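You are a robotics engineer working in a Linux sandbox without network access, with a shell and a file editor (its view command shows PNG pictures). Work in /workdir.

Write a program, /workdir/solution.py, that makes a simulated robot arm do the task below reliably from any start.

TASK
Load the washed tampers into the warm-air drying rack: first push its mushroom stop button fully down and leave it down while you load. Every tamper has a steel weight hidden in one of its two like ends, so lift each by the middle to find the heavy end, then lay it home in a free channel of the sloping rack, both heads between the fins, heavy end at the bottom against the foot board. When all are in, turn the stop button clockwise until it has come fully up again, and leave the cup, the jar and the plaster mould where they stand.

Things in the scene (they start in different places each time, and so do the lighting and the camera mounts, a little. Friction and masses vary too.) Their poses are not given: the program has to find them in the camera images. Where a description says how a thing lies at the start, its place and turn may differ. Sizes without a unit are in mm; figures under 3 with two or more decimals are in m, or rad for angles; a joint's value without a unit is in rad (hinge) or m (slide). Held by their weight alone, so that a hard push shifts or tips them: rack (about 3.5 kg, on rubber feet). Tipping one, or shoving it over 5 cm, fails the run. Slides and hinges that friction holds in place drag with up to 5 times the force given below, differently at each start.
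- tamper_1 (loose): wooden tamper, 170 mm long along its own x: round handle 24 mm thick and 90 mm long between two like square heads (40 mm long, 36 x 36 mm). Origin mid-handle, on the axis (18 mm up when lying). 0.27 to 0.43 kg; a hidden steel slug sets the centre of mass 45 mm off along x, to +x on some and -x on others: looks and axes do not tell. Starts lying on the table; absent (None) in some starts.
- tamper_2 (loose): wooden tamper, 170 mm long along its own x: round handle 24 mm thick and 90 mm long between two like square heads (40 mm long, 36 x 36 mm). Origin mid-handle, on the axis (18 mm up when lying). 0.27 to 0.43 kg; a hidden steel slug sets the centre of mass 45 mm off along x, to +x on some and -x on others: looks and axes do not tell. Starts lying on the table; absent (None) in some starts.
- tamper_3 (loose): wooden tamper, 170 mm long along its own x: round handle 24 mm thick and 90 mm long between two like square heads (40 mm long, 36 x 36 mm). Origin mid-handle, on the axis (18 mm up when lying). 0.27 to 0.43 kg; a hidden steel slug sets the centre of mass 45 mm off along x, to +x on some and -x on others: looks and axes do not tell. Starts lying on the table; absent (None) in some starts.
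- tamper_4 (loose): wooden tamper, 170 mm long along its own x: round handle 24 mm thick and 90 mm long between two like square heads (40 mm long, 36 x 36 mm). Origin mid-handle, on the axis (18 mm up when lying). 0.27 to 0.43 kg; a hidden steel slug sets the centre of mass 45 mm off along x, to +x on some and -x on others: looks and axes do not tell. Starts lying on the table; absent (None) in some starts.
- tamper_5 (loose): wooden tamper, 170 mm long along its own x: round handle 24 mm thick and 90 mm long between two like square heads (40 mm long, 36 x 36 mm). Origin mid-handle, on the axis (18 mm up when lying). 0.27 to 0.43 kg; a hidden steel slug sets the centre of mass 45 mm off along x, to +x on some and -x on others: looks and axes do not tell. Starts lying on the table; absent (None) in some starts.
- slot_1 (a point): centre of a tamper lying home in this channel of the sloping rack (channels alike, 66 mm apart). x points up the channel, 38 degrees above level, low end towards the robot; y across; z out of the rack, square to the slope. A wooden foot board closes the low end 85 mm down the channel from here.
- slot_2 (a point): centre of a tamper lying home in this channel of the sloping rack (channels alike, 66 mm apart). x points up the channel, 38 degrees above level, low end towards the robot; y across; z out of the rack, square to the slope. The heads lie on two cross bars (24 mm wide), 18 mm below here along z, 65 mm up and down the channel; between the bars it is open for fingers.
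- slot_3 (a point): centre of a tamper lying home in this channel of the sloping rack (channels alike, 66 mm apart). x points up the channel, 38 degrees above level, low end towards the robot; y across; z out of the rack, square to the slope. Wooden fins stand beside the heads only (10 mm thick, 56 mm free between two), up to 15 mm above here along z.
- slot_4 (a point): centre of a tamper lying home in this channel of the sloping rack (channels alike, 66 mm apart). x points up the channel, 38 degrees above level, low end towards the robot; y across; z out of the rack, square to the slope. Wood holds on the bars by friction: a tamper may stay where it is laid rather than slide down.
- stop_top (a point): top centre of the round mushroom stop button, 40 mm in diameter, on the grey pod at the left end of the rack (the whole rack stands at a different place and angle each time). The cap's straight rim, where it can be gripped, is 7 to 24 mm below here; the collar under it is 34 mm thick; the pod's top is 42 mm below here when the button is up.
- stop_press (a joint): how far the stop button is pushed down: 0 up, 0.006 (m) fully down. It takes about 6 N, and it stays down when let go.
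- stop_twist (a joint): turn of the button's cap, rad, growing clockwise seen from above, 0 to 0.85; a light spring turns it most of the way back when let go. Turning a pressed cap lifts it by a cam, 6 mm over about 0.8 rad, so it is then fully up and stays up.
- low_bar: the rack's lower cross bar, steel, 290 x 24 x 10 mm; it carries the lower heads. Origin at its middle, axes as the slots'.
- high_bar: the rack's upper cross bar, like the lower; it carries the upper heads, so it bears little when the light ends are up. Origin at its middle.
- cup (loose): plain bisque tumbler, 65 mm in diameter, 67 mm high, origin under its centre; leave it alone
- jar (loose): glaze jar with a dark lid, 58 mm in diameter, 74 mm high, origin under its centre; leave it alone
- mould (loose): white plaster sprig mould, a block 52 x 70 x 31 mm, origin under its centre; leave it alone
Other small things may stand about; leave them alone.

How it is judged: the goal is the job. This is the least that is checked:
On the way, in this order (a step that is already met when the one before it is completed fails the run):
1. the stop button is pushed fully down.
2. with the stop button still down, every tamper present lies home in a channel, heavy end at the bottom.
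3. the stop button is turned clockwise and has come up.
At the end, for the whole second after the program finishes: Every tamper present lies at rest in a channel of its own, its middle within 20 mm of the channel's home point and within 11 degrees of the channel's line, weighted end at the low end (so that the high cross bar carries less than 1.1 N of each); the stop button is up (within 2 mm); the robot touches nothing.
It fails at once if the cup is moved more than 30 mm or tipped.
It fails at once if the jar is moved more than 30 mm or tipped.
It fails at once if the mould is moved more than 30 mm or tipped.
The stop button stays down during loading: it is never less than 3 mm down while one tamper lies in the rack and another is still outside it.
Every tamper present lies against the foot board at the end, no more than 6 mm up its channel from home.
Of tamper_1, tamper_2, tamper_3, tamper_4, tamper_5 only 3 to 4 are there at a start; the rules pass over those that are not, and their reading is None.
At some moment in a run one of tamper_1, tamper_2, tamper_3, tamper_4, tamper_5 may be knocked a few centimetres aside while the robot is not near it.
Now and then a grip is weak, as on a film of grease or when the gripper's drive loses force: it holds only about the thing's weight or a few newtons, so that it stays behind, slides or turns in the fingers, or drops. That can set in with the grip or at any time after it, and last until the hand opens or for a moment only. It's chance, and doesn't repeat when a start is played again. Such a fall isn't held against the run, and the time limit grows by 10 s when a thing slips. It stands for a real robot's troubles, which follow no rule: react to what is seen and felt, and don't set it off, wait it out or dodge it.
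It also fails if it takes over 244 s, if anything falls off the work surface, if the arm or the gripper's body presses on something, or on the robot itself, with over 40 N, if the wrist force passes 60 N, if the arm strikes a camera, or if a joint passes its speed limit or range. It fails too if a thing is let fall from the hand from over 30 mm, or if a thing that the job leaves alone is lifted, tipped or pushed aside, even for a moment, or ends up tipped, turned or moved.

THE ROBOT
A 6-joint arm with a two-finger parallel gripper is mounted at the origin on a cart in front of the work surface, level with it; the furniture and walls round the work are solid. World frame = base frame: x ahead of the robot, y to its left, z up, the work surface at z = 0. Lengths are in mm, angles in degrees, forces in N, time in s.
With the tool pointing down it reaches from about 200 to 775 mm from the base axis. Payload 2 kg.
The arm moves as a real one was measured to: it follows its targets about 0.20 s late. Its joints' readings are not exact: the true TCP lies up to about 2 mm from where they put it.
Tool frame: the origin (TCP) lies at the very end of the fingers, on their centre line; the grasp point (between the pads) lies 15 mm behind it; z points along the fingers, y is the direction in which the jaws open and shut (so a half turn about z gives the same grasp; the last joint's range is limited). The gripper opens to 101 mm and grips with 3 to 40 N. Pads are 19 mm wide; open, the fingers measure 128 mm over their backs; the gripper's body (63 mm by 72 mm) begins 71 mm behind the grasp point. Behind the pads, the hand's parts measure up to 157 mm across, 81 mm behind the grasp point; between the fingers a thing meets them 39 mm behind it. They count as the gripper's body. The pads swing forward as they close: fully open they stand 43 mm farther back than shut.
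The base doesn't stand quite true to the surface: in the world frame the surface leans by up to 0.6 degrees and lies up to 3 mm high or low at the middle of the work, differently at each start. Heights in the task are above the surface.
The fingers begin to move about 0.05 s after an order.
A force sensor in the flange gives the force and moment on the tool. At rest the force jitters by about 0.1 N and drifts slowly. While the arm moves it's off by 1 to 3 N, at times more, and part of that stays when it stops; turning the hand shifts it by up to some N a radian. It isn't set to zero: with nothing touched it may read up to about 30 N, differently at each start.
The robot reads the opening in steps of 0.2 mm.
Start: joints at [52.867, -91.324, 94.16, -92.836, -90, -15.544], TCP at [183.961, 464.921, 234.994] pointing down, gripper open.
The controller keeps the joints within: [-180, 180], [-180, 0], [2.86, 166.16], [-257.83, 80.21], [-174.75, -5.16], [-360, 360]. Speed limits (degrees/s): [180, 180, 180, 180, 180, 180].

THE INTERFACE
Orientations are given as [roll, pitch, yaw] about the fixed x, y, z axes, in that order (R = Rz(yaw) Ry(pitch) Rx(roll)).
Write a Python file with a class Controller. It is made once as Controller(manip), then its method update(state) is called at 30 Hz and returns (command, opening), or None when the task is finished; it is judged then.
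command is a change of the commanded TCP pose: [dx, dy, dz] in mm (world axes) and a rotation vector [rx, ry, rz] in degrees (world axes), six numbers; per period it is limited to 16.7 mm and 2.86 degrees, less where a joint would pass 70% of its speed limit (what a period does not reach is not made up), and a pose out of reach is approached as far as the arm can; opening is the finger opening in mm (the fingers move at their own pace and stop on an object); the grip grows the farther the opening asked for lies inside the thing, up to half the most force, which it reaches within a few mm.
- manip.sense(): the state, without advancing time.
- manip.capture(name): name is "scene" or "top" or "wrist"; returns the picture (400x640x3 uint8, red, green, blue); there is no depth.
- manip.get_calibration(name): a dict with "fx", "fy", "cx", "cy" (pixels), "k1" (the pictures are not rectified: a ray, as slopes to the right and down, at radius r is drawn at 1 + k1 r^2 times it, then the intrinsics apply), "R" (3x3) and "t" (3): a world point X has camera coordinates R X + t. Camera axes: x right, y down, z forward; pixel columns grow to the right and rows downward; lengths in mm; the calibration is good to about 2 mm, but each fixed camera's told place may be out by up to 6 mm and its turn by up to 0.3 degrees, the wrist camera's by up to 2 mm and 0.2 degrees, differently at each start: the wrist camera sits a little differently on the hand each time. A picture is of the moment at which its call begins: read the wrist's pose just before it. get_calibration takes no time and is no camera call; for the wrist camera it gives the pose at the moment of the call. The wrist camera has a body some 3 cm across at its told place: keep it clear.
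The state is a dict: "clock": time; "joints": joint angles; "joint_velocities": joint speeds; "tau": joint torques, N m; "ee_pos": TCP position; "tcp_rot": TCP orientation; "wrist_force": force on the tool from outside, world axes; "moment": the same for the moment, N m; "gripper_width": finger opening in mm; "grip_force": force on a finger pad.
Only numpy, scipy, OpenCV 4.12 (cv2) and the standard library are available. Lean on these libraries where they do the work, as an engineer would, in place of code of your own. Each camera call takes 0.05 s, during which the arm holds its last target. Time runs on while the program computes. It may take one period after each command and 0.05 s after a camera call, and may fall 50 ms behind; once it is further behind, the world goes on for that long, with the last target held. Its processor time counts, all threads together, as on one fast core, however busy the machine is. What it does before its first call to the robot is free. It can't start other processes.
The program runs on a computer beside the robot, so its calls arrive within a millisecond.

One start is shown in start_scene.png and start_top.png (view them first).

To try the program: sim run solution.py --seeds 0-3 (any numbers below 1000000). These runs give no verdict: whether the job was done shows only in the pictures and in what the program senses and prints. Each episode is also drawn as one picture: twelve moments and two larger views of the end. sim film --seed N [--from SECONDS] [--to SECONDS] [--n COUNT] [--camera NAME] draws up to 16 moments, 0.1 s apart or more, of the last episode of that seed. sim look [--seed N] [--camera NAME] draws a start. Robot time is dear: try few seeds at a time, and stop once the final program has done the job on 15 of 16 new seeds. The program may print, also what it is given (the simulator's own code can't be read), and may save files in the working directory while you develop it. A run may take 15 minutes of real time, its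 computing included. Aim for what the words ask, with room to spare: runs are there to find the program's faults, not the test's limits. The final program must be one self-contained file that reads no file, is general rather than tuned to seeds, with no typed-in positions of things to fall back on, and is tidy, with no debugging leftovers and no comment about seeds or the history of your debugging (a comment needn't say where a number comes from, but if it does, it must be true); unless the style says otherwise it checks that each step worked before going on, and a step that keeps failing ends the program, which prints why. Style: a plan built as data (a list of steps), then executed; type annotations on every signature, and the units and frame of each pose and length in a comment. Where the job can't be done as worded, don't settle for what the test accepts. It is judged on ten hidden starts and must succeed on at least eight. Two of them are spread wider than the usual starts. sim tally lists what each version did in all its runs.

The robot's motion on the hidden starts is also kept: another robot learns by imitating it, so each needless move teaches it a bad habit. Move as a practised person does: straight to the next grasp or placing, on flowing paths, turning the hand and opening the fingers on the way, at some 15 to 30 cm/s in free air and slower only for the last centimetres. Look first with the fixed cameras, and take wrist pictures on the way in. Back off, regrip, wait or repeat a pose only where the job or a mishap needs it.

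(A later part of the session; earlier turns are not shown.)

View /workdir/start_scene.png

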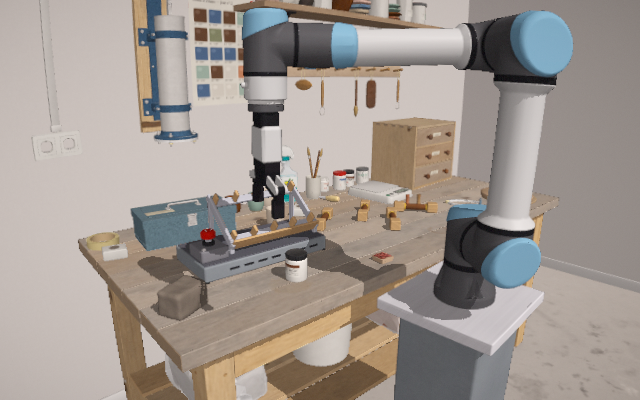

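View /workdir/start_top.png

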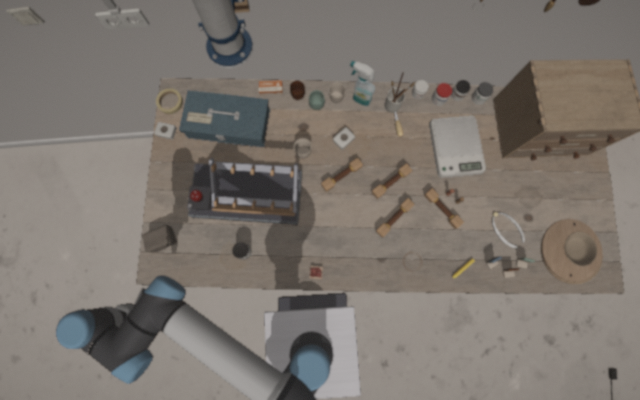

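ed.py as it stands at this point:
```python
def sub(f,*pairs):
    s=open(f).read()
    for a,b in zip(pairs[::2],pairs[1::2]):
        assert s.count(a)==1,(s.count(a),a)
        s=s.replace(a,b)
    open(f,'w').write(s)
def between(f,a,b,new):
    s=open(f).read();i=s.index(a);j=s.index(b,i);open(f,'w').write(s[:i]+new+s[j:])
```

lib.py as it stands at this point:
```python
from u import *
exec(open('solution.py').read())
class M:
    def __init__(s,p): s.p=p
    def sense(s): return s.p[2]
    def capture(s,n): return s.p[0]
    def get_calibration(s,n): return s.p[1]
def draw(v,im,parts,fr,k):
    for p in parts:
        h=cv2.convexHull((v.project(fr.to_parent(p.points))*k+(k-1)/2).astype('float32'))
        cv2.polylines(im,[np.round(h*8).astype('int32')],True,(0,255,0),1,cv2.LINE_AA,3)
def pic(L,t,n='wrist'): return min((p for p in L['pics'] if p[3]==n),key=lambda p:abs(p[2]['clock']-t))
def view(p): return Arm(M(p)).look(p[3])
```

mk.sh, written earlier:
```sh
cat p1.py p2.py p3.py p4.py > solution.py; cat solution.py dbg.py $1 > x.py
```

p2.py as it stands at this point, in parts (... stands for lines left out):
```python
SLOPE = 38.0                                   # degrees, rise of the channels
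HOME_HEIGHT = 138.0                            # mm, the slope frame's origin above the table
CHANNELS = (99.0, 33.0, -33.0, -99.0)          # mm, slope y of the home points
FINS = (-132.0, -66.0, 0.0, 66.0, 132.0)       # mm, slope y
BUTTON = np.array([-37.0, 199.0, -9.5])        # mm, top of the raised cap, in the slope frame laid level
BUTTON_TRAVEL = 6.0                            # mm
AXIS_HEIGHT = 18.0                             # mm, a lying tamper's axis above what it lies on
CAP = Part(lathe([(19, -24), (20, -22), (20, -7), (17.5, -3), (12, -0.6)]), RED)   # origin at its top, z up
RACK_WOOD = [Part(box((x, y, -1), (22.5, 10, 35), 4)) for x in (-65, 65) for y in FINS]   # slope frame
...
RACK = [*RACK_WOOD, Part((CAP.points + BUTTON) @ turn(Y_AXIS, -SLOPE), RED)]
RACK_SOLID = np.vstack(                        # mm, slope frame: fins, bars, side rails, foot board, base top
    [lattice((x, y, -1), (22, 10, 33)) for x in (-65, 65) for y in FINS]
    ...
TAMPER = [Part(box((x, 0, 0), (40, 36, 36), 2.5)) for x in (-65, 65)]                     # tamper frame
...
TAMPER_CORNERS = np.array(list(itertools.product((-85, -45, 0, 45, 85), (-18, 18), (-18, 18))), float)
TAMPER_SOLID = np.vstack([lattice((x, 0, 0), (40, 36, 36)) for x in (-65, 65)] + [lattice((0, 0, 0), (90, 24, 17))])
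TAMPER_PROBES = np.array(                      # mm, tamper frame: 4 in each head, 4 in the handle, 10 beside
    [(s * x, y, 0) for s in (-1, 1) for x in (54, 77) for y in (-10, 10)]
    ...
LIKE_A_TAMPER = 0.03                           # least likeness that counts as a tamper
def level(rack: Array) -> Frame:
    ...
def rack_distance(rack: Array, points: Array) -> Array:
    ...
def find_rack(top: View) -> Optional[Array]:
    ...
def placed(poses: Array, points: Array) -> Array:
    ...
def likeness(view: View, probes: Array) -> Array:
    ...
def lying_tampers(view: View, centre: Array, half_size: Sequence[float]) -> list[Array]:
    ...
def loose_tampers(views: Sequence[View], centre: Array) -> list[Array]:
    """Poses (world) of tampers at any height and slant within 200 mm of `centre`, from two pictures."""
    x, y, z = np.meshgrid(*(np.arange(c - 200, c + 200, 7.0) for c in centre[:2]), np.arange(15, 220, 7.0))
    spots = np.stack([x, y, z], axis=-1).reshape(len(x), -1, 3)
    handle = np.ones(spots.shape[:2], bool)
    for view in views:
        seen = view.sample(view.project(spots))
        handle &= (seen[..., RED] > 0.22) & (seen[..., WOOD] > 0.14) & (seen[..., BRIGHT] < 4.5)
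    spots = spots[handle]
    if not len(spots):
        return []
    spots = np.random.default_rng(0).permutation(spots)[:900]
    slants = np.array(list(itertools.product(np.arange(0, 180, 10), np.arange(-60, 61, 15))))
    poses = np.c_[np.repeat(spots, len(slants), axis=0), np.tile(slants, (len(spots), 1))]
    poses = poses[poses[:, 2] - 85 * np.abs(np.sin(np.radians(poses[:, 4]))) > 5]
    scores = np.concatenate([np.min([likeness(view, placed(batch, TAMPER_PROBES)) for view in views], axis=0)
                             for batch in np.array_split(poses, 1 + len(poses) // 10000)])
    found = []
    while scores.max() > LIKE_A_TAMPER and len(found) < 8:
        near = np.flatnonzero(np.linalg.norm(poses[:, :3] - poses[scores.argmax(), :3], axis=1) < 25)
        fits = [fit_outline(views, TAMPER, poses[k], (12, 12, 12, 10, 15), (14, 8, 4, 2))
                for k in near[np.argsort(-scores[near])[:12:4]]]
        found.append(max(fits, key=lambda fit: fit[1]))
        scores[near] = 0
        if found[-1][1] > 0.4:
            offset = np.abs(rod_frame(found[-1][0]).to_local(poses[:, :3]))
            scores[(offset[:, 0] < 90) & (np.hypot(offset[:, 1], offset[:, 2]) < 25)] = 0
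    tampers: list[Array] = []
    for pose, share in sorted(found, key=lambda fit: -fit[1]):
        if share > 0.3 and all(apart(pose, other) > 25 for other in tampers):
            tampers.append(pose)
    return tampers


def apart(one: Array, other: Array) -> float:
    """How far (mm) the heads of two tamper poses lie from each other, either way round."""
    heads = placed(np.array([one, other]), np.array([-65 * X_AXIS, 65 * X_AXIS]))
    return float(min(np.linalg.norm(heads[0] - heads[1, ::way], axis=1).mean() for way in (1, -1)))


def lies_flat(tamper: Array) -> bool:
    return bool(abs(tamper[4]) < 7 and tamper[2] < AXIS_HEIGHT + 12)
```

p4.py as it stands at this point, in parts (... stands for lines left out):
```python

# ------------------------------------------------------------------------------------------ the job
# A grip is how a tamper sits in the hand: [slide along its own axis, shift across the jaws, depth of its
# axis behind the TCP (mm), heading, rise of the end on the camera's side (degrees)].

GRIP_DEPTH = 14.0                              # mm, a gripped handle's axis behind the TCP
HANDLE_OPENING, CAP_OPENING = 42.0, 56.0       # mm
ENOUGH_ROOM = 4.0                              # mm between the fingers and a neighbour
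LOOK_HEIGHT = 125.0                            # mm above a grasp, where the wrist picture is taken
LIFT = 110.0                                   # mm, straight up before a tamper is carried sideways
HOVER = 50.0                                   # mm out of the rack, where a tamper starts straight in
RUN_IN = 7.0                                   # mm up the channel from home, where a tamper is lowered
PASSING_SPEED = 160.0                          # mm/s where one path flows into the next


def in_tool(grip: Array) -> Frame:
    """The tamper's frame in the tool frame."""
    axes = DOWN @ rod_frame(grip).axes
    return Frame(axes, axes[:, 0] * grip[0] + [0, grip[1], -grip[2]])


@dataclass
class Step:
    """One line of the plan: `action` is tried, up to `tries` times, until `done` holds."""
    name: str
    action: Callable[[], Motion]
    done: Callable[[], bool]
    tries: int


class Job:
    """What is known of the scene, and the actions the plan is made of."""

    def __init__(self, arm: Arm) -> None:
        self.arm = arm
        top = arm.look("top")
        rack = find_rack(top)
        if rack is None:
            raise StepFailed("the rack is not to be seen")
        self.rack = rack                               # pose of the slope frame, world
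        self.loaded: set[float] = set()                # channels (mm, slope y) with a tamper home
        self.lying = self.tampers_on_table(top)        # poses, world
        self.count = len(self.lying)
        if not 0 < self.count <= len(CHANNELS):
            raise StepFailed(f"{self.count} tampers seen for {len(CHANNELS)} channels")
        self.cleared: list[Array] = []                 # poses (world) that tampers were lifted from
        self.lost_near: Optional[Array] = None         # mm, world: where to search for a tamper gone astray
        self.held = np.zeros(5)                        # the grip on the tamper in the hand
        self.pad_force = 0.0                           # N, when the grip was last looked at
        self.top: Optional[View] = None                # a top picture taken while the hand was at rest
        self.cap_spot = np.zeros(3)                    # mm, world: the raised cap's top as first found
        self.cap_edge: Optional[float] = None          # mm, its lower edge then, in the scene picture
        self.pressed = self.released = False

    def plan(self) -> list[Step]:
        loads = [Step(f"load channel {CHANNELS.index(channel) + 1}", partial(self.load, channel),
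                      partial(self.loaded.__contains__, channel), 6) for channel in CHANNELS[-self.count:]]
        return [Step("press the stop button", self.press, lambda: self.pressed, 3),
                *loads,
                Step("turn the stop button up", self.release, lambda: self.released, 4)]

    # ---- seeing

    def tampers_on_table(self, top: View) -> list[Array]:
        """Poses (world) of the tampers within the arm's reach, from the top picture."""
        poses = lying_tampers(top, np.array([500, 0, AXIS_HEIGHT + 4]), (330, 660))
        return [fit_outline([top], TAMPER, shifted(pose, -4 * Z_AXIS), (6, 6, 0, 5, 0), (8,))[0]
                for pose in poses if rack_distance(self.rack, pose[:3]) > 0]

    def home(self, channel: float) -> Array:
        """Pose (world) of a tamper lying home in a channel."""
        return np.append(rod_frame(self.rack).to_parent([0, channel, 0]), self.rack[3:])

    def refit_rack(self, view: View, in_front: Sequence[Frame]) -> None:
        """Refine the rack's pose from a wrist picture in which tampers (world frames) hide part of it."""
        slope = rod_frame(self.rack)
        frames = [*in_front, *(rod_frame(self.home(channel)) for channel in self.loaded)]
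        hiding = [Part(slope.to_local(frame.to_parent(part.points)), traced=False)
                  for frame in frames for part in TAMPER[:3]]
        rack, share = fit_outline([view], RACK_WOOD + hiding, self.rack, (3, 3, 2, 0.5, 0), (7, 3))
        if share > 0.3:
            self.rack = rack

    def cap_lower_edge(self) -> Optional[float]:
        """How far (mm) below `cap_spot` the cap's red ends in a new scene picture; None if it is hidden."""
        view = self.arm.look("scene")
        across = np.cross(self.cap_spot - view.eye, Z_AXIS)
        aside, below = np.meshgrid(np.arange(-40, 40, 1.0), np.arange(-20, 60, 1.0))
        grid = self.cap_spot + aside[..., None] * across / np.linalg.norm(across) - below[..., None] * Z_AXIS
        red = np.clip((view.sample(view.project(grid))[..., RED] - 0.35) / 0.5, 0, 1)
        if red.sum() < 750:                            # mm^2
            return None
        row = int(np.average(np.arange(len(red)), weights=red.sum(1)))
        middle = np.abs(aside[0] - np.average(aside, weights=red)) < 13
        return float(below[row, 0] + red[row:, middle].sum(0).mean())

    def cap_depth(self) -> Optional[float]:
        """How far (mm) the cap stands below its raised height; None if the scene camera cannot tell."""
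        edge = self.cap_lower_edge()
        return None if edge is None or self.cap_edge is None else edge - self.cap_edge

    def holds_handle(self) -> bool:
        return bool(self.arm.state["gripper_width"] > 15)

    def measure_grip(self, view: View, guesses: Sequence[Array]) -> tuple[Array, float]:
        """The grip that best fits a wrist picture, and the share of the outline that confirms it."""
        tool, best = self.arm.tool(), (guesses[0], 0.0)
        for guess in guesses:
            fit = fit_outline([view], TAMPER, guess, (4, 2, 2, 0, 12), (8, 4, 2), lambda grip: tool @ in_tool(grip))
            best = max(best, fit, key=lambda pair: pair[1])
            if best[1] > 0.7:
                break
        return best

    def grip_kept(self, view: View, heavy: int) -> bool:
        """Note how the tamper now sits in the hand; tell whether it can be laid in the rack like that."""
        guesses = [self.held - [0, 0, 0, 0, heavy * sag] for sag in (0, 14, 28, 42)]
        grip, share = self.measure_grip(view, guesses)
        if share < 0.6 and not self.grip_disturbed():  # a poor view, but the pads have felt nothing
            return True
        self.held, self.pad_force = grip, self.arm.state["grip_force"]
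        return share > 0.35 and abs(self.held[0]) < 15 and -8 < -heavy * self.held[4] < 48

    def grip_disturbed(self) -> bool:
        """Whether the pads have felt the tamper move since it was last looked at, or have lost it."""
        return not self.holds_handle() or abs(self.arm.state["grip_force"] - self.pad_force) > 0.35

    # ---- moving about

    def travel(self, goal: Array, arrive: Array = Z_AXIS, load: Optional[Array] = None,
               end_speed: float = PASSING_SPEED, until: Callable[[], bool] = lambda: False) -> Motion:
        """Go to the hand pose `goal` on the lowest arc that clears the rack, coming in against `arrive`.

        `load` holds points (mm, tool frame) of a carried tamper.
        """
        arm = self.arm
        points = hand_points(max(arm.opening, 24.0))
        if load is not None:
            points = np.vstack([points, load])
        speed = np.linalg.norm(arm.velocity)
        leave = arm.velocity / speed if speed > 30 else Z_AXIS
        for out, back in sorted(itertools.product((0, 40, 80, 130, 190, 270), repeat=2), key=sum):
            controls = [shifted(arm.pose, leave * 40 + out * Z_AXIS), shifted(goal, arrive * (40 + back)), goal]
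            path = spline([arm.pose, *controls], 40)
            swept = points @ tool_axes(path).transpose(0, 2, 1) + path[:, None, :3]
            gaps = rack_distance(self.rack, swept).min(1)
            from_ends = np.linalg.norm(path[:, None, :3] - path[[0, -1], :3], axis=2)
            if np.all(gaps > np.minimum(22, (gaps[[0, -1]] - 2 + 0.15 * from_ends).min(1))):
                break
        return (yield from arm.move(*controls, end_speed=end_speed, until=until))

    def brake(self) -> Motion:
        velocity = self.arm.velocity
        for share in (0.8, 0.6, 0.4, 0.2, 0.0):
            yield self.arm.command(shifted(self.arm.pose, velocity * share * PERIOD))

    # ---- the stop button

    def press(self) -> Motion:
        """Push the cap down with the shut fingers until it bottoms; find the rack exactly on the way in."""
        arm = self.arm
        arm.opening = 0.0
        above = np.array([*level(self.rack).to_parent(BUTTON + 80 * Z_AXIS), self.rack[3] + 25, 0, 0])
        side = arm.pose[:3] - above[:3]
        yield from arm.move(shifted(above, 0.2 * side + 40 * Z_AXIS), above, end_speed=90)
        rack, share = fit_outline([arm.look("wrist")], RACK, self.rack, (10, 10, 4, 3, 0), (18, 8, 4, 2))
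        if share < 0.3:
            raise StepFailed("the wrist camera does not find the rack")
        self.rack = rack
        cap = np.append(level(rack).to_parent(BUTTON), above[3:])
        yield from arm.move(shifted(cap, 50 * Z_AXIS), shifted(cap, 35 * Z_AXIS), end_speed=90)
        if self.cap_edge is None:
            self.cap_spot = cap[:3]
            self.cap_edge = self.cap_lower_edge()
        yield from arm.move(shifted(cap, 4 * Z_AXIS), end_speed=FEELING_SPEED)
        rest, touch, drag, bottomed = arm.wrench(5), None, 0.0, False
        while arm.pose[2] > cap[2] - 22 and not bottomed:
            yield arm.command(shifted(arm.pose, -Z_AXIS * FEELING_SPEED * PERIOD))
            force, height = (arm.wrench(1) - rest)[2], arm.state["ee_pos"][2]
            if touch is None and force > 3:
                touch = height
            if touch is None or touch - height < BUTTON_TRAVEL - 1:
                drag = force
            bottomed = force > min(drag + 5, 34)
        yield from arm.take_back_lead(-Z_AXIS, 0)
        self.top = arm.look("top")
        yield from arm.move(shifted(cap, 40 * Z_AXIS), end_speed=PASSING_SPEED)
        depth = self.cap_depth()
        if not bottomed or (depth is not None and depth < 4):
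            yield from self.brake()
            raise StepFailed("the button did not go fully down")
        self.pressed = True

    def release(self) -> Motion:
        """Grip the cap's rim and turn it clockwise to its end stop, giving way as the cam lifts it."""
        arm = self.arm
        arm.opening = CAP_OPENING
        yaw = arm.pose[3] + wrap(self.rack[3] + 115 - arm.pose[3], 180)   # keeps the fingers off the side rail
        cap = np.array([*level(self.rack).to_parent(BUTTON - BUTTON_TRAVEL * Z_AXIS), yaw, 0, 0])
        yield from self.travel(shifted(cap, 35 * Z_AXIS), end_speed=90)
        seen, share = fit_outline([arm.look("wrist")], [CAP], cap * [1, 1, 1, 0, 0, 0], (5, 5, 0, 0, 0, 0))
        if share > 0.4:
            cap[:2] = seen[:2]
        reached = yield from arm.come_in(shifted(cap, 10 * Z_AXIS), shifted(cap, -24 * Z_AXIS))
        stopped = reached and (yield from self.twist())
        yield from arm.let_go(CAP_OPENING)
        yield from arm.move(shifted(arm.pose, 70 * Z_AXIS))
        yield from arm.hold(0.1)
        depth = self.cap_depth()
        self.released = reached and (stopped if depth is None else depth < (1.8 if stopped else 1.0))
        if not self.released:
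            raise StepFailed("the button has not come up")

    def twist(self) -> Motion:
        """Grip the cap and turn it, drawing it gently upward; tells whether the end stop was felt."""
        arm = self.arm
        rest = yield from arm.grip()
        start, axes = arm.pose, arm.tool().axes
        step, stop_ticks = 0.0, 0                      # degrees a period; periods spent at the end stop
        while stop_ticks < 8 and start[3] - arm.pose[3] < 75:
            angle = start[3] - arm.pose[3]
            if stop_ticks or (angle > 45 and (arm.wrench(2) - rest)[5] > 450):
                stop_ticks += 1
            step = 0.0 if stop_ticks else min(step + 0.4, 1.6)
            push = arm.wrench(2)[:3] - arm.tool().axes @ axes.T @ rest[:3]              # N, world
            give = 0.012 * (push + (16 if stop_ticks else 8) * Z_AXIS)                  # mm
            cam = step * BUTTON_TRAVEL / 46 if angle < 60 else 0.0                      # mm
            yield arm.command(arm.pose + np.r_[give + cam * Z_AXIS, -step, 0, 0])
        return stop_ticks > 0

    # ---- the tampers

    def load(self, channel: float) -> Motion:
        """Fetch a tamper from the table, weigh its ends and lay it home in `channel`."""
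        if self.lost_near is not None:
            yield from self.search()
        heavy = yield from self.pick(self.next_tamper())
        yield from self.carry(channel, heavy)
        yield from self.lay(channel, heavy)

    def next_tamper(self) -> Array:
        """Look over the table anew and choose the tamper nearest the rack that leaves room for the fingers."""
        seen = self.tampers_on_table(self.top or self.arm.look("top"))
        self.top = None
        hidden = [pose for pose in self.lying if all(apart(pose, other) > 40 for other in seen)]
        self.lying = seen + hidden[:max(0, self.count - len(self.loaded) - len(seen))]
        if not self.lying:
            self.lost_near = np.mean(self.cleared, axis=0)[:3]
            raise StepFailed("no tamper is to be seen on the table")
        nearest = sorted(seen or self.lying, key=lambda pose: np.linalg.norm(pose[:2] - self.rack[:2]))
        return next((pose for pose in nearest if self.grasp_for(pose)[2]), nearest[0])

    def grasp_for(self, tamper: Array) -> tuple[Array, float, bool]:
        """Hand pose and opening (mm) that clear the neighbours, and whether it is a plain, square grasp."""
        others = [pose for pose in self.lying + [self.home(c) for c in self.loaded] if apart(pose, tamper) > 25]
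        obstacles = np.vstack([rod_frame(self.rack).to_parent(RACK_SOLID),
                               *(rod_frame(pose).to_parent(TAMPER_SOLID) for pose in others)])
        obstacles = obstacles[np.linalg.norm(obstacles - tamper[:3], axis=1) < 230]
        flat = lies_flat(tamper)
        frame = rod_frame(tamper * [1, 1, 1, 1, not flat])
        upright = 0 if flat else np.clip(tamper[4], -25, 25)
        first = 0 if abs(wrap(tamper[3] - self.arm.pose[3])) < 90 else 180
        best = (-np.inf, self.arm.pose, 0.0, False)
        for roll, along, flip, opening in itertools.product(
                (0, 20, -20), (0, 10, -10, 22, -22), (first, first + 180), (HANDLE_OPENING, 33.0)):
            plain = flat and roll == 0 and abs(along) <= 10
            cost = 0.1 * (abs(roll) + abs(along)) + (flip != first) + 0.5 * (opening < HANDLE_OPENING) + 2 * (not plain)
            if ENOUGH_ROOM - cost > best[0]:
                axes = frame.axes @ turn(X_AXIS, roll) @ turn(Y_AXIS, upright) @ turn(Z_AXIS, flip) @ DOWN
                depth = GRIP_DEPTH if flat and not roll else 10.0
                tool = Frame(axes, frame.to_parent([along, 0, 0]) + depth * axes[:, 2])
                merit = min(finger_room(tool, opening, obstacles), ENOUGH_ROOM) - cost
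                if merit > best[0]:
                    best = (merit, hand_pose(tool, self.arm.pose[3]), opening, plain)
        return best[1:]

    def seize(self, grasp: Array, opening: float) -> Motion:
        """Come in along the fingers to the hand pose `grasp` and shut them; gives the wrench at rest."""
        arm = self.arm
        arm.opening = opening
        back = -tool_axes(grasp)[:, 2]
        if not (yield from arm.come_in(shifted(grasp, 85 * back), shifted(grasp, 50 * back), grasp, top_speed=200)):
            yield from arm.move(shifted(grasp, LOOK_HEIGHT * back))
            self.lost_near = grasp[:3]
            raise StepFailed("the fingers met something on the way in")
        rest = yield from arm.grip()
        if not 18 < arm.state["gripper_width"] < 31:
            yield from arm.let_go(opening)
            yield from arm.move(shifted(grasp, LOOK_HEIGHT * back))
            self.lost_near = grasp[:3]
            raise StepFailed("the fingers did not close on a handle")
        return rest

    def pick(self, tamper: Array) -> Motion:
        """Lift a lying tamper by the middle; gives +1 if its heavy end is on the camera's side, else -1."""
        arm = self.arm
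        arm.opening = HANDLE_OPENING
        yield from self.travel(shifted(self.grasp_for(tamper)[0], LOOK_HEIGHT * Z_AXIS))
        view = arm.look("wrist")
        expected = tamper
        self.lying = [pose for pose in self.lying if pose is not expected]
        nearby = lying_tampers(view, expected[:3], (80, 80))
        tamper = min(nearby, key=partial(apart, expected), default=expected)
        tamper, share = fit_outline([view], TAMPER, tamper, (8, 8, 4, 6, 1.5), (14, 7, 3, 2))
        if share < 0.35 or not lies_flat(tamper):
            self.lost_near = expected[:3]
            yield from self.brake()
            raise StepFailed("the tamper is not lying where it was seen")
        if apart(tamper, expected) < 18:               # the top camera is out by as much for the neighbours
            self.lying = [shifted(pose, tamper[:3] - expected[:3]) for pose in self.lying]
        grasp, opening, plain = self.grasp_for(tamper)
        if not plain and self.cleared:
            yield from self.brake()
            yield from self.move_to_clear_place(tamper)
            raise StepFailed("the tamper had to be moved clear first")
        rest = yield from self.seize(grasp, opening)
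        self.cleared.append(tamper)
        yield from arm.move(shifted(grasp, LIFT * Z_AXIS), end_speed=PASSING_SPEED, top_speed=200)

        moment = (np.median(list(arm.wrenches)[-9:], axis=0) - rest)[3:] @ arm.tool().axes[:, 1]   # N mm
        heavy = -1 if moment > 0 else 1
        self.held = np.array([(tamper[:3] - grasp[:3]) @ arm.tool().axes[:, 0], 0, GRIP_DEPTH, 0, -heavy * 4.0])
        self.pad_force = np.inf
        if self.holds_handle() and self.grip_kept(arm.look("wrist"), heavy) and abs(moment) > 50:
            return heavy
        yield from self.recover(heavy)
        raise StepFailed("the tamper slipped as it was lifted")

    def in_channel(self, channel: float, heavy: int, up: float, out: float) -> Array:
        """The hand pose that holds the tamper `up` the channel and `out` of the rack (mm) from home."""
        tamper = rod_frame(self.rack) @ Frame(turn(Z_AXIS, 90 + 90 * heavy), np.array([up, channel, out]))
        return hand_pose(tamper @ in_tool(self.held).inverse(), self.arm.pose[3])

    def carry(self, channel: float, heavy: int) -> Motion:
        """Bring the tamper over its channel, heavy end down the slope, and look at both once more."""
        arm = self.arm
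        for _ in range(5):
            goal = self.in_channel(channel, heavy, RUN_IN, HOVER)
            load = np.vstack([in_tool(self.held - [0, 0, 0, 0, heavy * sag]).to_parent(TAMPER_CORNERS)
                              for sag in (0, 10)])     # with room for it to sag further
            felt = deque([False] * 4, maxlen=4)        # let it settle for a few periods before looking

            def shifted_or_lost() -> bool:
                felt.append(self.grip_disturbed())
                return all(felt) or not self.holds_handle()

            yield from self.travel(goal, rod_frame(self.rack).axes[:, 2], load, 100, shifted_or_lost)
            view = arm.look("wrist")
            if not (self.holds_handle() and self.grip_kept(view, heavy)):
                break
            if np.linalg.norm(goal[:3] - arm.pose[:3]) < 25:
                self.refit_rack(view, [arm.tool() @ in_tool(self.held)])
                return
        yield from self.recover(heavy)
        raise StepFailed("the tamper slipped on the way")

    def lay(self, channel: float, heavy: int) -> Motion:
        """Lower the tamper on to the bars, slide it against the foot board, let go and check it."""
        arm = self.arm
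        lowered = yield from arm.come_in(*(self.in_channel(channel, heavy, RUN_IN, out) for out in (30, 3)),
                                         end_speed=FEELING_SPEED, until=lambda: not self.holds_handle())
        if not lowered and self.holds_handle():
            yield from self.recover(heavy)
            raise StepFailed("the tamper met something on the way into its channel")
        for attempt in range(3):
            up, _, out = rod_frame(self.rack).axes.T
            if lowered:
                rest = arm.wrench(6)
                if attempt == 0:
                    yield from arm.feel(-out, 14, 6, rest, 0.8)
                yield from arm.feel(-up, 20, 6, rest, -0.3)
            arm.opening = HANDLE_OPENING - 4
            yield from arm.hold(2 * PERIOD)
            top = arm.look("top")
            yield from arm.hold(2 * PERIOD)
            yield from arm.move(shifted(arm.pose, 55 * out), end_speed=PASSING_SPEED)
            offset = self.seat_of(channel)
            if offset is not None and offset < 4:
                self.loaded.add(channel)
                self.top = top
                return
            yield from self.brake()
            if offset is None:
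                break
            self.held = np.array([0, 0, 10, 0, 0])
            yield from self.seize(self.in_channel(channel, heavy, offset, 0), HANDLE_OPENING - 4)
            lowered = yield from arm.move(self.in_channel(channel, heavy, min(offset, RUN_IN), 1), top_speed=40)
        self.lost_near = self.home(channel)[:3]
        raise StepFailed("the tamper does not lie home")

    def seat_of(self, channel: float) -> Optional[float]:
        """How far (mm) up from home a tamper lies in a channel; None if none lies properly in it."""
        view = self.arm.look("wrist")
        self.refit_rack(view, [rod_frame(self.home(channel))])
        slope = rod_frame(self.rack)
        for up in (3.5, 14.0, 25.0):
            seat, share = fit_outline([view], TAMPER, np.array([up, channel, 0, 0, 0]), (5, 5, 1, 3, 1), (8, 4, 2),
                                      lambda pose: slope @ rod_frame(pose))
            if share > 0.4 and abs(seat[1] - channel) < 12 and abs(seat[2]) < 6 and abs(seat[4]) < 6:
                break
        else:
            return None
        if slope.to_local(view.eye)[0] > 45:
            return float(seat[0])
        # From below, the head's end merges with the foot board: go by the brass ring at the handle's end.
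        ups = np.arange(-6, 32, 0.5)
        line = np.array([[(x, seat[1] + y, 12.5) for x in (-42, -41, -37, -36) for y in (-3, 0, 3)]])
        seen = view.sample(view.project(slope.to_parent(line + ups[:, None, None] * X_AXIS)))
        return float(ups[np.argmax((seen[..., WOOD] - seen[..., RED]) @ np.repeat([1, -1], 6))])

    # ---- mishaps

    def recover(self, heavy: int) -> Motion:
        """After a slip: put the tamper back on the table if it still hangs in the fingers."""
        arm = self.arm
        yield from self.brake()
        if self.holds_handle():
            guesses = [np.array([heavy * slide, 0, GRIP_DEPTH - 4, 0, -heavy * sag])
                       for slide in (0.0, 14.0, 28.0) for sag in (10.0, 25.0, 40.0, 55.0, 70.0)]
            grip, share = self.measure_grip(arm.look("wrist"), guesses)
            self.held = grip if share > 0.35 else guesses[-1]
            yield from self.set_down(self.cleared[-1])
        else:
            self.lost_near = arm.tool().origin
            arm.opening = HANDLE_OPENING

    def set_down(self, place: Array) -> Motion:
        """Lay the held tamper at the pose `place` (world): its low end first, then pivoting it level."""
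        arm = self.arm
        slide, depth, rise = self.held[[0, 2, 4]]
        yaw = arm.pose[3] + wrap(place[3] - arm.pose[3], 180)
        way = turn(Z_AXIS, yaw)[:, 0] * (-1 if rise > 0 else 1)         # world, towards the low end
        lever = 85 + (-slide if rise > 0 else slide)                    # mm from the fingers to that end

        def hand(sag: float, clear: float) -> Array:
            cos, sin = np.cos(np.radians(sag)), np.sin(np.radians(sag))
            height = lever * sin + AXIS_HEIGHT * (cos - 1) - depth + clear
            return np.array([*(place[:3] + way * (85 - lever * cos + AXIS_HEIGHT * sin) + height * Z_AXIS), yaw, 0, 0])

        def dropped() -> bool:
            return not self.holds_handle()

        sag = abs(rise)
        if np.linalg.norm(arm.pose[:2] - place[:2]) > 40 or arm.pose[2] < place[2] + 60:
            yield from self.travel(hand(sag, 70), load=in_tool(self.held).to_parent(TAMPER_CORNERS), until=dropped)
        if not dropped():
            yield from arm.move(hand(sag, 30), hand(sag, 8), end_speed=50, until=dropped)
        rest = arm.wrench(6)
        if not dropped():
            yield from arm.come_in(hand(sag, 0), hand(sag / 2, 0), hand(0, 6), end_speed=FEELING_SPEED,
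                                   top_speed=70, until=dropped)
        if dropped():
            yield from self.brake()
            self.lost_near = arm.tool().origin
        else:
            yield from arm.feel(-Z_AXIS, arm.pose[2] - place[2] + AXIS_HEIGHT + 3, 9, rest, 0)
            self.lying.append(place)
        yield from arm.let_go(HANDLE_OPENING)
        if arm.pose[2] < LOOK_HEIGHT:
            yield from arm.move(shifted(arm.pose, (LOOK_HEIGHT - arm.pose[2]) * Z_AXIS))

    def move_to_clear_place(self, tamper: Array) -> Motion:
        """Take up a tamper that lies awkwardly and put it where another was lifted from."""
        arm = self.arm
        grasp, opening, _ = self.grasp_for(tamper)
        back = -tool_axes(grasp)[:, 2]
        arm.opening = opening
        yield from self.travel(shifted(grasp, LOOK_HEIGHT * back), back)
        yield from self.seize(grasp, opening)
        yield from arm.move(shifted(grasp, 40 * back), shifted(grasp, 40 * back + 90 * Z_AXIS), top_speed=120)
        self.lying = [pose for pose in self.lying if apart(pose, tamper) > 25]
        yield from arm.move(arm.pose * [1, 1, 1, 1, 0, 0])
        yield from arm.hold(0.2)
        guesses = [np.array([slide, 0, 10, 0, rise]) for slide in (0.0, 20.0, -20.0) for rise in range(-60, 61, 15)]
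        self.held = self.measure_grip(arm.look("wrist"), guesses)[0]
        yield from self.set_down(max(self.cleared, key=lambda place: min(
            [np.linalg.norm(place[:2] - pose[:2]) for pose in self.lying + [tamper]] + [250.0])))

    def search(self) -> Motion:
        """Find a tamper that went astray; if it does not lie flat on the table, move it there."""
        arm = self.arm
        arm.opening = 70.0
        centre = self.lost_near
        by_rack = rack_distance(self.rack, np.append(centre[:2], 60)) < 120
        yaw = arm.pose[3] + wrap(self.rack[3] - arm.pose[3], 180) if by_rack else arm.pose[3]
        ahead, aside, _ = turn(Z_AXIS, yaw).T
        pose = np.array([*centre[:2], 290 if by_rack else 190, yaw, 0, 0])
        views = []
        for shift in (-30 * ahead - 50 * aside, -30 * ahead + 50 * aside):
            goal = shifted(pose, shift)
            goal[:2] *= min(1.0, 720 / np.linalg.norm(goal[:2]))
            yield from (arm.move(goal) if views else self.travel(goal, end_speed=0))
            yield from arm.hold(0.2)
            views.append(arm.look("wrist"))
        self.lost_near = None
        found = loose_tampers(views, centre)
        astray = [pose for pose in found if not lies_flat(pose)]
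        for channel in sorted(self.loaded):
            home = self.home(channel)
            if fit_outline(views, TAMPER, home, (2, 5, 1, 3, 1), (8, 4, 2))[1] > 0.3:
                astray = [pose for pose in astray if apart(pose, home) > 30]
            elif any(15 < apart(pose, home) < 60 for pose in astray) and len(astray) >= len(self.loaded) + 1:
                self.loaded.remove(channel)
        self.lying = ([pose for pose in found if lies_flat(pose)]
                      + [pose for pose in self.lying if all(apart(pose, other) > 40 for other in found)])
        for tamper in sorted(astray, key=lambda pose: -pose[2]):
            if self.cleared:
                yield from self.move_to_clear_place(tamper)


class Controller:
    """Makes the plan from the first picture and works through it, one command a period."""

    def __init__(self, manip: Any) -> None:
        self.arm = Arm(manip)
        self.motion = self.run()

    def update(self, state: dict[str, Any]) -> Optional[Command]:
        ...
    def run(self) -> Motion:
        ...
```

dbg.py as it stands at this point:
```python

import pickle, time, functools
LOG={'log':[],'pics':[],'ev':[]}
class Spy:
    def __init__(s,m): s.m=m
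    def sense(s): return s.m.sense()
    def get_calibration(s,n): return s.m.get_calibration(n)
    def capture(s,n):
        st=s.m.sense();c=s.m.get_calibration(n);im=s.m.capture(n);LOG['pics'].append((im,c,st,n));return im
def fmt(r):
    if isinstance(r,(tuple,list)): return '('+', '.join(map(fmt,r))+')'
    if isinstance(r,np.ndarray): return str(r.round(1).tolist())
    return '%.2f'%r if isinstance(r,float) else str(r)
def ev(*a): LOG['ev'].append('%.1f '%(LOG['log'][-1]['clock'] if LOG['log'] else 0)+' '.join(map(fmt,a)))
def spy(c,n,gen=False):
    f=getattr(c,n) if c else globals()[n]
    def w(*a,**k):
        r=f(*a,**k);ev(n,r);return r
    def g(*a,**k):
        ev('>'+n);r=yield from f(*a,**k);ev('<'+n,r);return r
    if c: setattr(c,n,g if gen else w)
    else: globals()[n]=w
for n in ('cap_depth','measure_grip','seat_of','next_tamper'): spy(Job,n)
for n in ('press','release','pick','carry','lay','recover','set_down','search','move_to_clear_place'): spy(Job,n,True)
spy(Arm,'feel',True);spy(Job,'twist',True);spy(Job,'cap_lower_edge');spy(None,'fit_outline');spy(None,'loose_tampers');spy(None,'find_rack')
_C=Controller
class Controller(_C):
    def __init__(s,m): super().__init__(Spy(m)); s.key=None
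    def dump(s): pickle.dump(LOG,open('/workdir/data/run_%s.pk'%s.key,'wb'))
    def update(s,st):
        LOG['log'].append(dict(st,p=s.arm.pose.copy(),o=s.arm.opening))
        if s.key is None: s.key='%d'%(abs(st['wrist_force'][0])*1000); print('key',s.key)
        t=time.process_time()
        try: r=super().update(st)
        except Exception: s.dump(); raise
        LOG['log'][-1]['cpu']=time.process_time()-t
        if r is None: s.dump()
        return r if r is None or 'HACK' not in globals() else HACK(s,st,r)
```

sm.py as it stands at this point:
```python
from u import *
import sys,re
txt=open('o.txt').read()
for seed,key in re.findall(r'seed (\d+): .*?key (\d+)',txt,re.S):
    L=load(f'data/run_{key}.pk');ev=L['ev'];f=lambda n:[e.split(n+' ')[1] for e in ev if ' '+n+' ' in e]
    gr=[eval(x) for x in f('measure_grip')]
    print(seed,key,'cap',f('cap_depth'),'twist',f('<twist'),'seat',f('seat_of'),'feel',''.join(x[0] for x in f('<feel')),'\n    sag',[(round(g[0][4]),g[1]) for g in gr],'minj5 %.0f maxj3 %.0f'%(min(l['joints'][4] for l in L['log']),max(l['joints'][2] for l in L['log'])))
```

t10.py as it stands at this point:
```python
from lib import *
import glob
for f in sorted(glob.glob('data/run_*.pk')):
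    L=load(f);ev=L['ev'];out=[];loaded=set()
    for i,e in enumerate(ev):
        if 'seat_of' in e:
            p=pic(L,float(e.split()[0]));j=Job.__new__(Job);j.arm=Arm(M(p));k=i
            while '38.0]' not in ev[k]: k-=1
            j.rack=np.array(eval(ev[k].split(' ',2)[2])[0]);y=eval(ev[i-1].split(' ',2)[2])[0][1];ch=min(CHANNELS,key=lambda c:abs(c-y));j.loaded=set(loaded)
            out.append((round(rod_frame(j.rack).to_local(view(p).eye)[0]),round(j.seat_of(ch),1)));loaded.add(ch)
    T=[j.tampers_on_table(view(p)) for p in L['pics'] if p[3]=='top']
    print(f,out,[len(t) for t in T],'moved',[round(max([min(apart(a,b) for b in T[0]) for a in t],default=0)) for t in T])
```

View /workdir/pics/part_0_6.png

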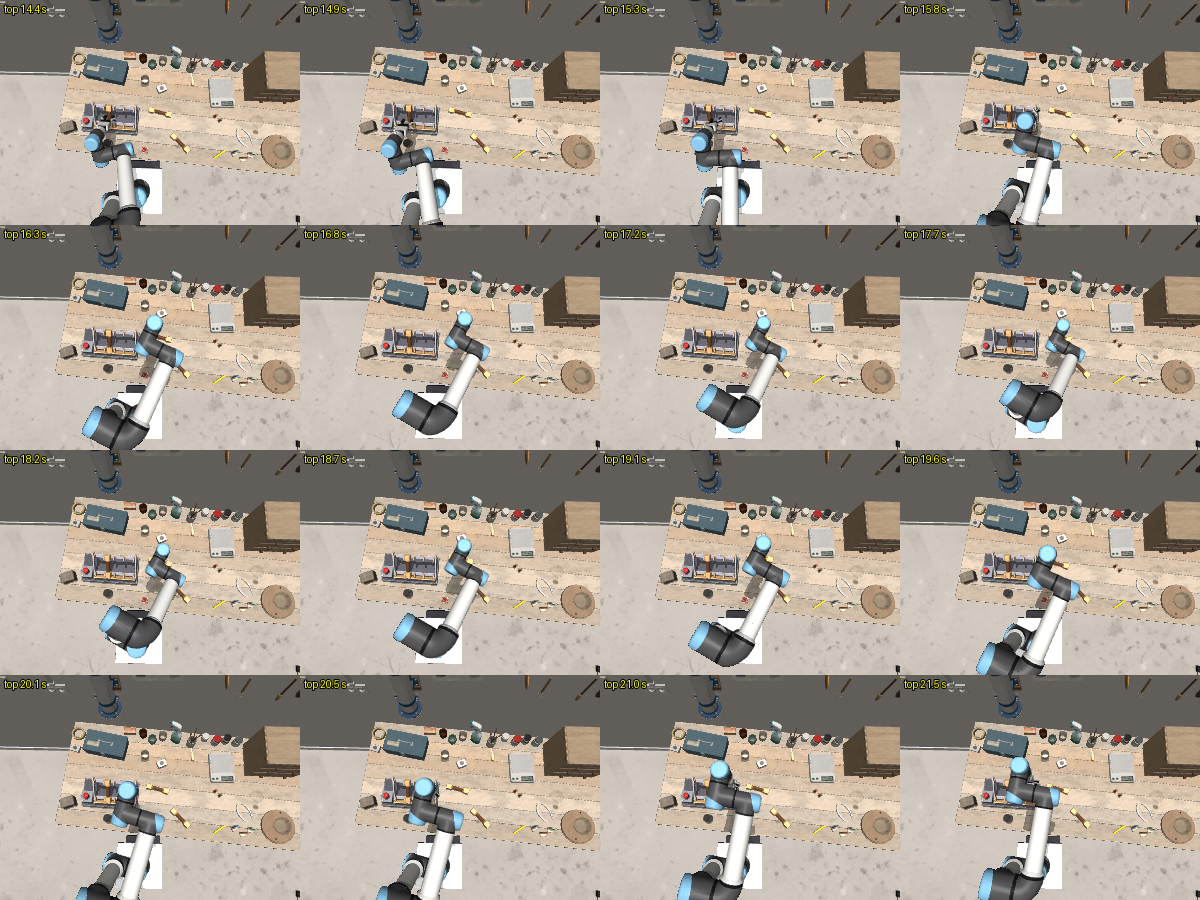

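```bash
cd /workdir; python3 - <<'E'
from ed import *
between('p2.py','    found = []\n    while scores.max() > LIKE_A_TAMPER and','def lies_flat','''    centres = views[0].project(poses[:, :3])
    fits = []
    while scores.max() > LIKE_A_TAMPER and len(fits) < 10:
        near = np.flatnonzero(np.linalg.norm(poses[:, :3] - poses[scores.argmax(), :3], axis=1) < 25)
        pose, share = max((fit_outline(views, TAMPER, poses[k], (12, 12, 12, 10, 15), (14, 8, 4, 2))
                           for k in near[np.argsort(-scores[near])[:12:4]]), key=lambda fit: fit[1])
        fits.append((pose, share))
        scores[near] = 0
        if share > 0.55:
            scores[(np.linalg.norm(centres - views[0].project(pose[:3]), axis=1) < 30)
                   & (np.abs(wrap(poses[:, 3] - pose[3], 180)) < 30)] = 0
    tampers: list[Array] = []
    for pose, share in sorted(fits, key=lambda fit: -fit[1]):
        if share > 0.33 and all(apart(pose, other, view) > 22 for other in tampers for view in views):
            tampers.append(pose)
    return tampers


def apart(one: Array, other: Array, view: Optional[View] = None) -> float:
    """How far the heads of two tamper poses lie from each other, either way round: mm, or pixels in a view."""
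    heads = placed(np.array([one, other]), np.array([-65 * X_AXIS, 65 * X_AXIS]))
    if view:
        heads = view.project(heads)
    return float(min(np.linalg.norm(heads[0] - heads[1, ::way], axis=1).mean() for way in (1, -1)))


''')
open('p2.py','a').write('''
def fit_lying(view: View, guess: Array) -> Optional[Array]:
    """The exact pose (world) of a tamper from a wrist picture; None unless it lies flat on the table."""
    tamper, share = fit_outline([view], TAMPER, guess, (8, 8, 4, 6, 1.5), (14, 7, 3, 2))
    return tamper if share > 0.35 and lies_flat(tamper) else None


def find_seat(view: View, slope: Frame, channel: float) -> Optional[Array]:
    """Where (mm, slope frame) the middle of a tamper lying in a channel is; None if none lies properly in it.

    The heads merge with the fins and the foot board, so this goes by the brass ring nearer the camera.
    """
    end = 1 if slope.to_local(view.eye)[0] > 0 else -1
    seats = np.array(list(itertools.product(np.arange(-4, 32, 0.5), channel + np.arange(-10, 11, 2.5), [0])))
    probes = np.array([(end * x, y, 12.5 - 0.05 * y * y) for x in (42, 40.5, 37.5, 36) for y in (-7, 0, 7)])
    seen = view.sample(view.project(slope.to_parent(seats[:, None] + probes)))
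    seat = seats[np.argmax((seen[..., WOOD] - seen[..., RED]) @ np.repeat([1, -1], 6))]
    pose, share = fit_outline([view], TAMPER, np.r_[seat, 0, 0], (0, 5, 1, 3, 1), (8, 4, 2),
                              lambda pose: slope @ rod_frame(pose))
    proper = share > 0.27 and abs(pose[1] - channel) < 14 and abs(pose[2]) < 6 and abs(pose[4]) < 6
    return np.append(pose[:2], 0) if proper else None

''')
sub('p4.py','''        self.loaded: set[float] = set()                # channels (mm, slope y) with a tamper home
''','''        self.seats: dict[float, Array] = {}            # channel: the middle of its tamper (mm, slope frame)
''','''        self.held = np.zeros(5) ''','''        self.haunts = deque([rack[:3], np.mean(self.lying, axis=0)[:3]])   # mm, world: failing that, these
        self.held = np.zeros(5) ''','partial(self.loaded.__contains__, channel), 6)','partial(self.is_home, channel), 8)',
'''    def home(self, channel: float) -> Array:
        """Pose (world) of a tamper lying home in a channel."""
        return np.append(rod_frame(self.rack).to_parent([0, channel, 0]), self.rack[3:])
''','''    def is_home(self, channel: float) -> bool:
        return channel in self.seats and bool(self.seats[channel][0] < HOME_SLACK)

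    def seated(self) -> list[Array]:
        """Poses (world) of the tampers in the channels."""
        return [np.append(rod_frame(self.rack).to_parent(seat), self.rack[3:]) for seat in self.seats.values()]

    def check_seats(self, views: Sequence[View]) -> list[float]:
        """Measure the tampers in the rack anew, as one may have been knocked; gives the channels found empty."""
        self.refit_rack(views[0], [])
        empty = []
        for channel in self.seats:
            seats = (find_seat(view, rod_frame(self.rack), channel) for view in views)
            seat = next((seat for seat in seats if seat is not None), None)
            if seat is None:
                empty.append(channel)
            else:
                self.seats[channel] = seat
        return empty
''','*(rod_frame(self.home(channel)) for channel in self.loaded)]','*map(rod_frame, self.seated())]',
'self.lying + [self.home(c) for c in self.loaded] if','self.lying + self.seated() if',
'PASSING_SPEED = ','''HOME_SLACK = 4.0                               # mm up the channel that still counts as against the foot board
PASSING_SPEED = ''','''        if load is not None:
            points''','''        if np.linalg.norm(goal[:3] - arm.pose[:3]) < 25 and np.linalg.norm(goal[3:] - arm.pose[3:]) < 20:
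            return (yield from arm.move(goal, end_speed=min(end_speed, 50), until=until))
        if load is not None:
            points''')
between('p4.py','''        if self.lost_near is not None:
            yield from self.search()''','    def grasp_for','''        while self.lost_near is not None:
            yield from self.search()
        if channel not in self.seats:
            heavy = yield from self.pick(self.next_tamper())
            yield from self.carry(channel, heavy)
            yield from self.lay(channel, heavy)
        elif not self.is_home(channel):
            yield from self.push_home(channel)

    def note_lying(self, seen: list[Array]) -> None:
        """Take in the poses (world) of tampers just seen on the table; keep the others that must be hidden."""
        hidden = [pose for pose in self.lying if all(apart(pose, other) > 40 for other in seen)]
        self.lying = seen + hidden[:max(0, self.count - len(self.seats) - len(seen))]

    def next_tamper(self) -> Array:
        """Look over the table anew and choose the nearest tamper that leaves room for the fingers."""
        self.note_lying(self.tampers_on_table(self.top or self.arm.look("top")))
        self.top = None
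        if not self.lying:
            self.lost_near = self.haunts[0]
            self.haunts.rotate(-1)
            raise StepFailed("no tamper is to be seen on the table")
        nearest = sorted(self.lying, key=lambda pose: np.linalg.norm(pose[:2] - self.arm.pose[:2]))
        return next((pose for pose in nearest if self.grasp_for(pose)[2]), nearest[0])

''')
between('p4.py','''        tamper = min(nearby''','''            self.lost_near = expected''','''        tamper = fit_lying(view, min(nearby, key=partial(apart, expected), default=expected))
        if tamper is None:
''')
between('p4.py','''        for attempt in range(3):''','    # ---- mishaps','''        if lowered:
            up, _, out = rod_frame(self.rack).axes.T
            rest = arm.wrench(6)
            yield from arm.feel(-out, 14, 6, rest, 0.8)
            yield from arm.feel(-up, 20, 6, rest, -0.3)
        self.seats[channel] = channel * Y_AXIS
        yield from self.leave_channel(channel)

    def leave_channel(self, channel: float) -> Motion:
        """Let go, draw the hand out of the rack and check all its tampers on the way."""
        arm = self.arm
        arm.opening = RACK_OPENING
        yield from arm.hold(2 * PERIOD)
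        top = arm.look("top")
        yield from arm.hold(2 * PERIOD)
        yield from arm.move(shifted(arm.pose, 55 * rod_frame(self.rack).axes[:, 2]), end_speed=PASSING_SPEED)
        if self.check_seats([arm.look("wrist")]):
            self.seats[channel] = np.array([HOME_SLACK, channel, 0])    # open until the search has settled it
            self.lost_near = self.rack[:3]
            raise StepFailed("a tamper does not lie properly in its channel")
        if not self.is_home(channel):
            raise StepFailed("the tamper is short of the foot board")
        self.top = top

''')
between('p4.py','''    def recover(self''','''    def set_down''','''    def push_home(self, channel: float) -> Motion:
        """Grip a tamper that lies too high in its channel and slide it down against the foot board."""
        arm = self.arm
        up, _, out = rod_frame(self.rack).axes.T
        heavy = -1 if abs(wrap(arm.pose[3] - self.rack[3])) < 90 else 1
        self.held = np.array([0, 0, 10.0, 0, 0])
        offset = self.seats[channel][0]
        across = channel + np.clip(self.seats[channel][1] - channel, -5, 5)
        arm.opening = RACK_OPENING
        yield from self.travel(self.in_channel(across, heavy, offset, 90), out)
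        yield from self.seize(self.in_channel(across, heavy, offset, 0), RACK_OPENING)
        yield from arm.move(*(self.in_channel(channel, heavy, x, 1.5) for x in (offset, min(offset, RUN_IN))),
                            top_speed=60)
        yield from arm.hold(0.15)
        yield from arm.feel(-up, 20, 6, arm.wrench(3), -0.3)
        self.top = None
        yield from self.leave_channel(channel)

    def recover(self, heavy: int) -> Motion:
        """After a slip: put the tamper back on the table if it still hangs in the fingers."""
        yield from self.brake()
        if self.holds_handle():
            guesses = [np.array([heavy * slide, 0, GRIP_DEPTH - 4, 0, -heavy * sag])
                       for slide in (0.0, 14.0, 28.0) for sag in (10.0, 25.0, 40.0, 55.0, 70.0)]
            grip, share = self.measure_grip(self.arm.look("wrist"), guesses)
            self.held = grip if share > 0.35 else guesses[-1]
            yield from self.set_down(self.cleared[-1])
        else:
            yield from self.look_for_fallen()

    def look_for_fallen(self) -> Motion:
        """See whether a dropped tamper has come to lie flat below the hand; if not, call for a search."""
        arm = self.arm
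        arm.opening = HANDLE_OPENING
        yield from arm.hold(0.5)
        place, view = arm.tool().origin, arm.look("wrist")
        self.haunts.appendleft(place)
        poses = [fit_lying(view, pose) for pose in lying_tampers(view, np.append(place[:2], AXIS_HEIGHT), (200, 200))]
        self.note_lying([pose for pose in poses if pose is not None])
        if len(self.lying) + len(self.seats) < self.count:
            self.lost_near = place

''')
between('p4.py','''        if dropped():
            yield from self.brake()''','    def move_to_clear_place','''        fell = dropped()
        if fell:
            yield from self.brake()
        else:
            yield from arm.feel(-Z_AXIS, arm.pose[2] - place[2] + AXIS_HEIGHT + 3, 9, rest, 0)
            self.lying.append(place)
        yield from arm.let_go(HANDLE_OPENING)
        if arm.pose[2] < LOOK_HEIGHT:
            yield from arm.move(shifted(arm.pose, (LOOK_HEIGHT - arm.pose[2]) * Z_AXIS))
        if fell:
            yield from self.look_for_fallen()

''')
between('p4.py','    def search','class Controller','''    def search(self) -> Motion:
        """Look from two sides for a tamper gone astray; if it does not lie flat on the table, move it there."""
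        arm = self.arm
        arm.opening = 70.0
        centre, self.lost_near, self.top = self.lost_near, None, None
        by_rack = rack_distance(self.rack, np.append(centre[:2], 60)) < 90
        yaw = arm.pose[3]
        if by_rack:
            centre = 0.6 * self.rack[:3] + 0.4 * centre
            yaw += wrap(self.rack[3] - yaw, 180)
        ahead, aside, _ = turn(Z_AXIS, yaw).T
        views: list[View] = []
        for side in sorted((-50, 50), key=lambda side: side * aside @ (centre - arm.pose[:3])):
            goal = shifted(np.array([*centre[:2], 300 if by_rack else 200, yaw, 0, 0]), side * aside - 20 * ahead)
            goal[:2] *= min(1.0, 720 / np.linalg.norm(goal[:2]))
            yield from (arm.move(goal) if views else self.travel(goal, end_speed=0))
            views.append(arm.look("wrist"))
        yield from arm.hold(0.2)
        empty = self.check_seats(views) if by_rack else []
        in_place = [pose for channel, pose in zip(self.seats, self.seated()) if channel not in empty]
        found = [pose for pose in loose_tampers(views, centre)
                 if all(apart(pose, other, view) > 22 for other in in_place for view in views)]
        astray = [pose for pose in found if not lies_flat(pose)]
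        for channel, pose in list(zip(self.seats, self.seated())):
            if channel in empty and (not astray or apart(pose, astray[0]) < 40):
                del self.seats[channel]
        self.note_lying([pose for pose in found if lies_flat(pose)])
        if astray and self.cleared:
            self.lost_near = centre if empty or len(astray) > 1 else None
            yield from self.move_to_clear_place(astray[0])
            raise StepFailed("a tamper had to be brought back to the table")


''')
sub('p4.py','        while self.lost_near is not None:\n            yield from self.search()','        if self.lost_near is not None:\n            yield from self.search()','HANDLE_OPENING, CAP_OPENING = 42.0, 56.0       # mm','HANDLE_OPENING, RACK_OPENING, CAP_OPENING = 42.0, 38.0, 56.0     # mm',
'''            self.lost_near = expected[:3]
            yield from self.brake()
''','''            self.lost_near = expected[:3]
''')
sub('dbg.py',"'seat_of',","","spy(None,'find_rack')","spy(None,'find_rack');spy(None,'find_seat');spy(Job,'push_home',True);spy(Job,'look_for_fallen',True)")
sub('sm.py',"f('seat_of')","[x if x=='None' else eval(x)[0] for x in f('find_seat')]")
E
sh mk.sh; cat > t10.py <<'E'
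from lib import *
import glob
for f in sorted(glob.glob('data/run_*.pk')):
    L=load(f);ev=L['ev'];out=[];loaded=[]
    for i,e in enumerate(ev):
        if 'seat_of' in e:
            v=view(pic(L,float(e.split()[0])));k=i
            while '38.0]' not in ev[k]: k-=1
            S=rod_frame(np.array(eval(ev[k].split(' ',2)[2])[0]));y=eval(ev[i-1].split(' ',2)[2])[0][1];loaded.append(min(CHANNELS,key=lambda c:abs(c-y)))
            out.append([(None if s is None else (float(s[0]),round(s[1]-c))) for c in CHANNELS for s in [find_seat(v,S,c)]])
    print(f,out)
L=load('data/run_2162.pk');V=[view(pic(L,t)) for t in (22.3,23.4)];print(loose_tampers(V,np.array([380,80,100.])))
E
python3 t10.py
```

```text
data/run_1061.pk [[(-1.5, 0), None, None, None], [(-1.0, 1), (-1.0, 0), None, None], [None, (-0.5, 0), (-1.0, 0), None], [None, (-0.5, 1), (-0.5, 0), (-0.5, -1)]]
data/run_1633.pk [[(-4.0, -1), None, None, None], [(-2.0, 1), (-1.5, 0), None, None], [(-0.5, 1), (-1.0, 0), (-0.5, 1), None], [(1.0, 3), (0.5, 2), (0.5, 2), (0.0, -1)]]
data/run_2162.pk [[None, (1.0, 0), None, None]]
data/run_218.pk [[(-0.5, 0), None, None, None], [(-1.5, 2), (-1.0, 0), None, None], [(1.0, 3), (1.0, 0), (0.5, 0), None], [None, (-0.5, 1), (-1.0, 1), (-1.0, 0)]]
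data/run_2683.pk [[None, (1.0, -1), None, None], [None, (1.0, 0), (0.5, 0), None], [None, (-1.0, 1), (-1.0, 1), (-0.5, -1)]]
data/run_308.pk [[(-1.5, 1), None, None, None], [(-1.5, 3), (-1.5, 2), None, None], [(-1.0, 3), (-1.0, 2), (-1.0, 2), None], [None, (-1.5, 3), (-1.0, 2), (-0.5, 1)]]
data/run_3648.pk [[(-1.5, 0), None, None, None], [(-3.0, 1), (-3.0, 0), None, None], [(-3.5, 3), (-3.0, 1), (-3.0, 0), None], [(0.5, 1), (0.0, 0), (0.0, 10), (0.0, -1)]]
data/run_3865.pk [[None, (-1.5, 0), None, None], [None, None, (-1.0, 0), None], [None, None, (-1.0, 1), (-1.0, 0)]]
data/run_3943.pk [[None, (1.0, 0), None, None], [None, (0.5, 1), (0.5, 0), None], [None, (0.5, 2), (0.5, 1), (0.5, 1)]]
data/run_4095.pk [[(-1.5, 0), None, None, None], [(-1.5, 2), (-1.5, 0), None, None], [(-2.0, 3), (-1.5, 2), (-1.5, 0), None], [(1.0, 4), (0.5, 3), (0.5, 1), (0.0, -1)]]
data/run_6003.pk [[(-1.5, 1), None, None, None], [(-1.0, 2), (-1.0, 2), None, None], [(0.5, 3), (0.5, 3), (0.0, 1), None], [(1.0, 5), (1.0, 4), (0.5, 2), (0.5, 1)]]
data/run_9227.pk [[(-1.0, 0), None, None, None], [(-1.0, 2), (-1.0, 0), None, None], [(0.5, 2), (0.5, 1), (0.5, 0), None], [(0.5, 3), (0.5, 2), (0.5, 1), (0.5, 0)]]
[array([320.65776661,  49.3553065 ,  19.26325397,  89.44935321,
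         3.87780504]), array([506.07040718, 216.70806522, 129.69019377,  -4.51215783,
        34.88565387])]
```

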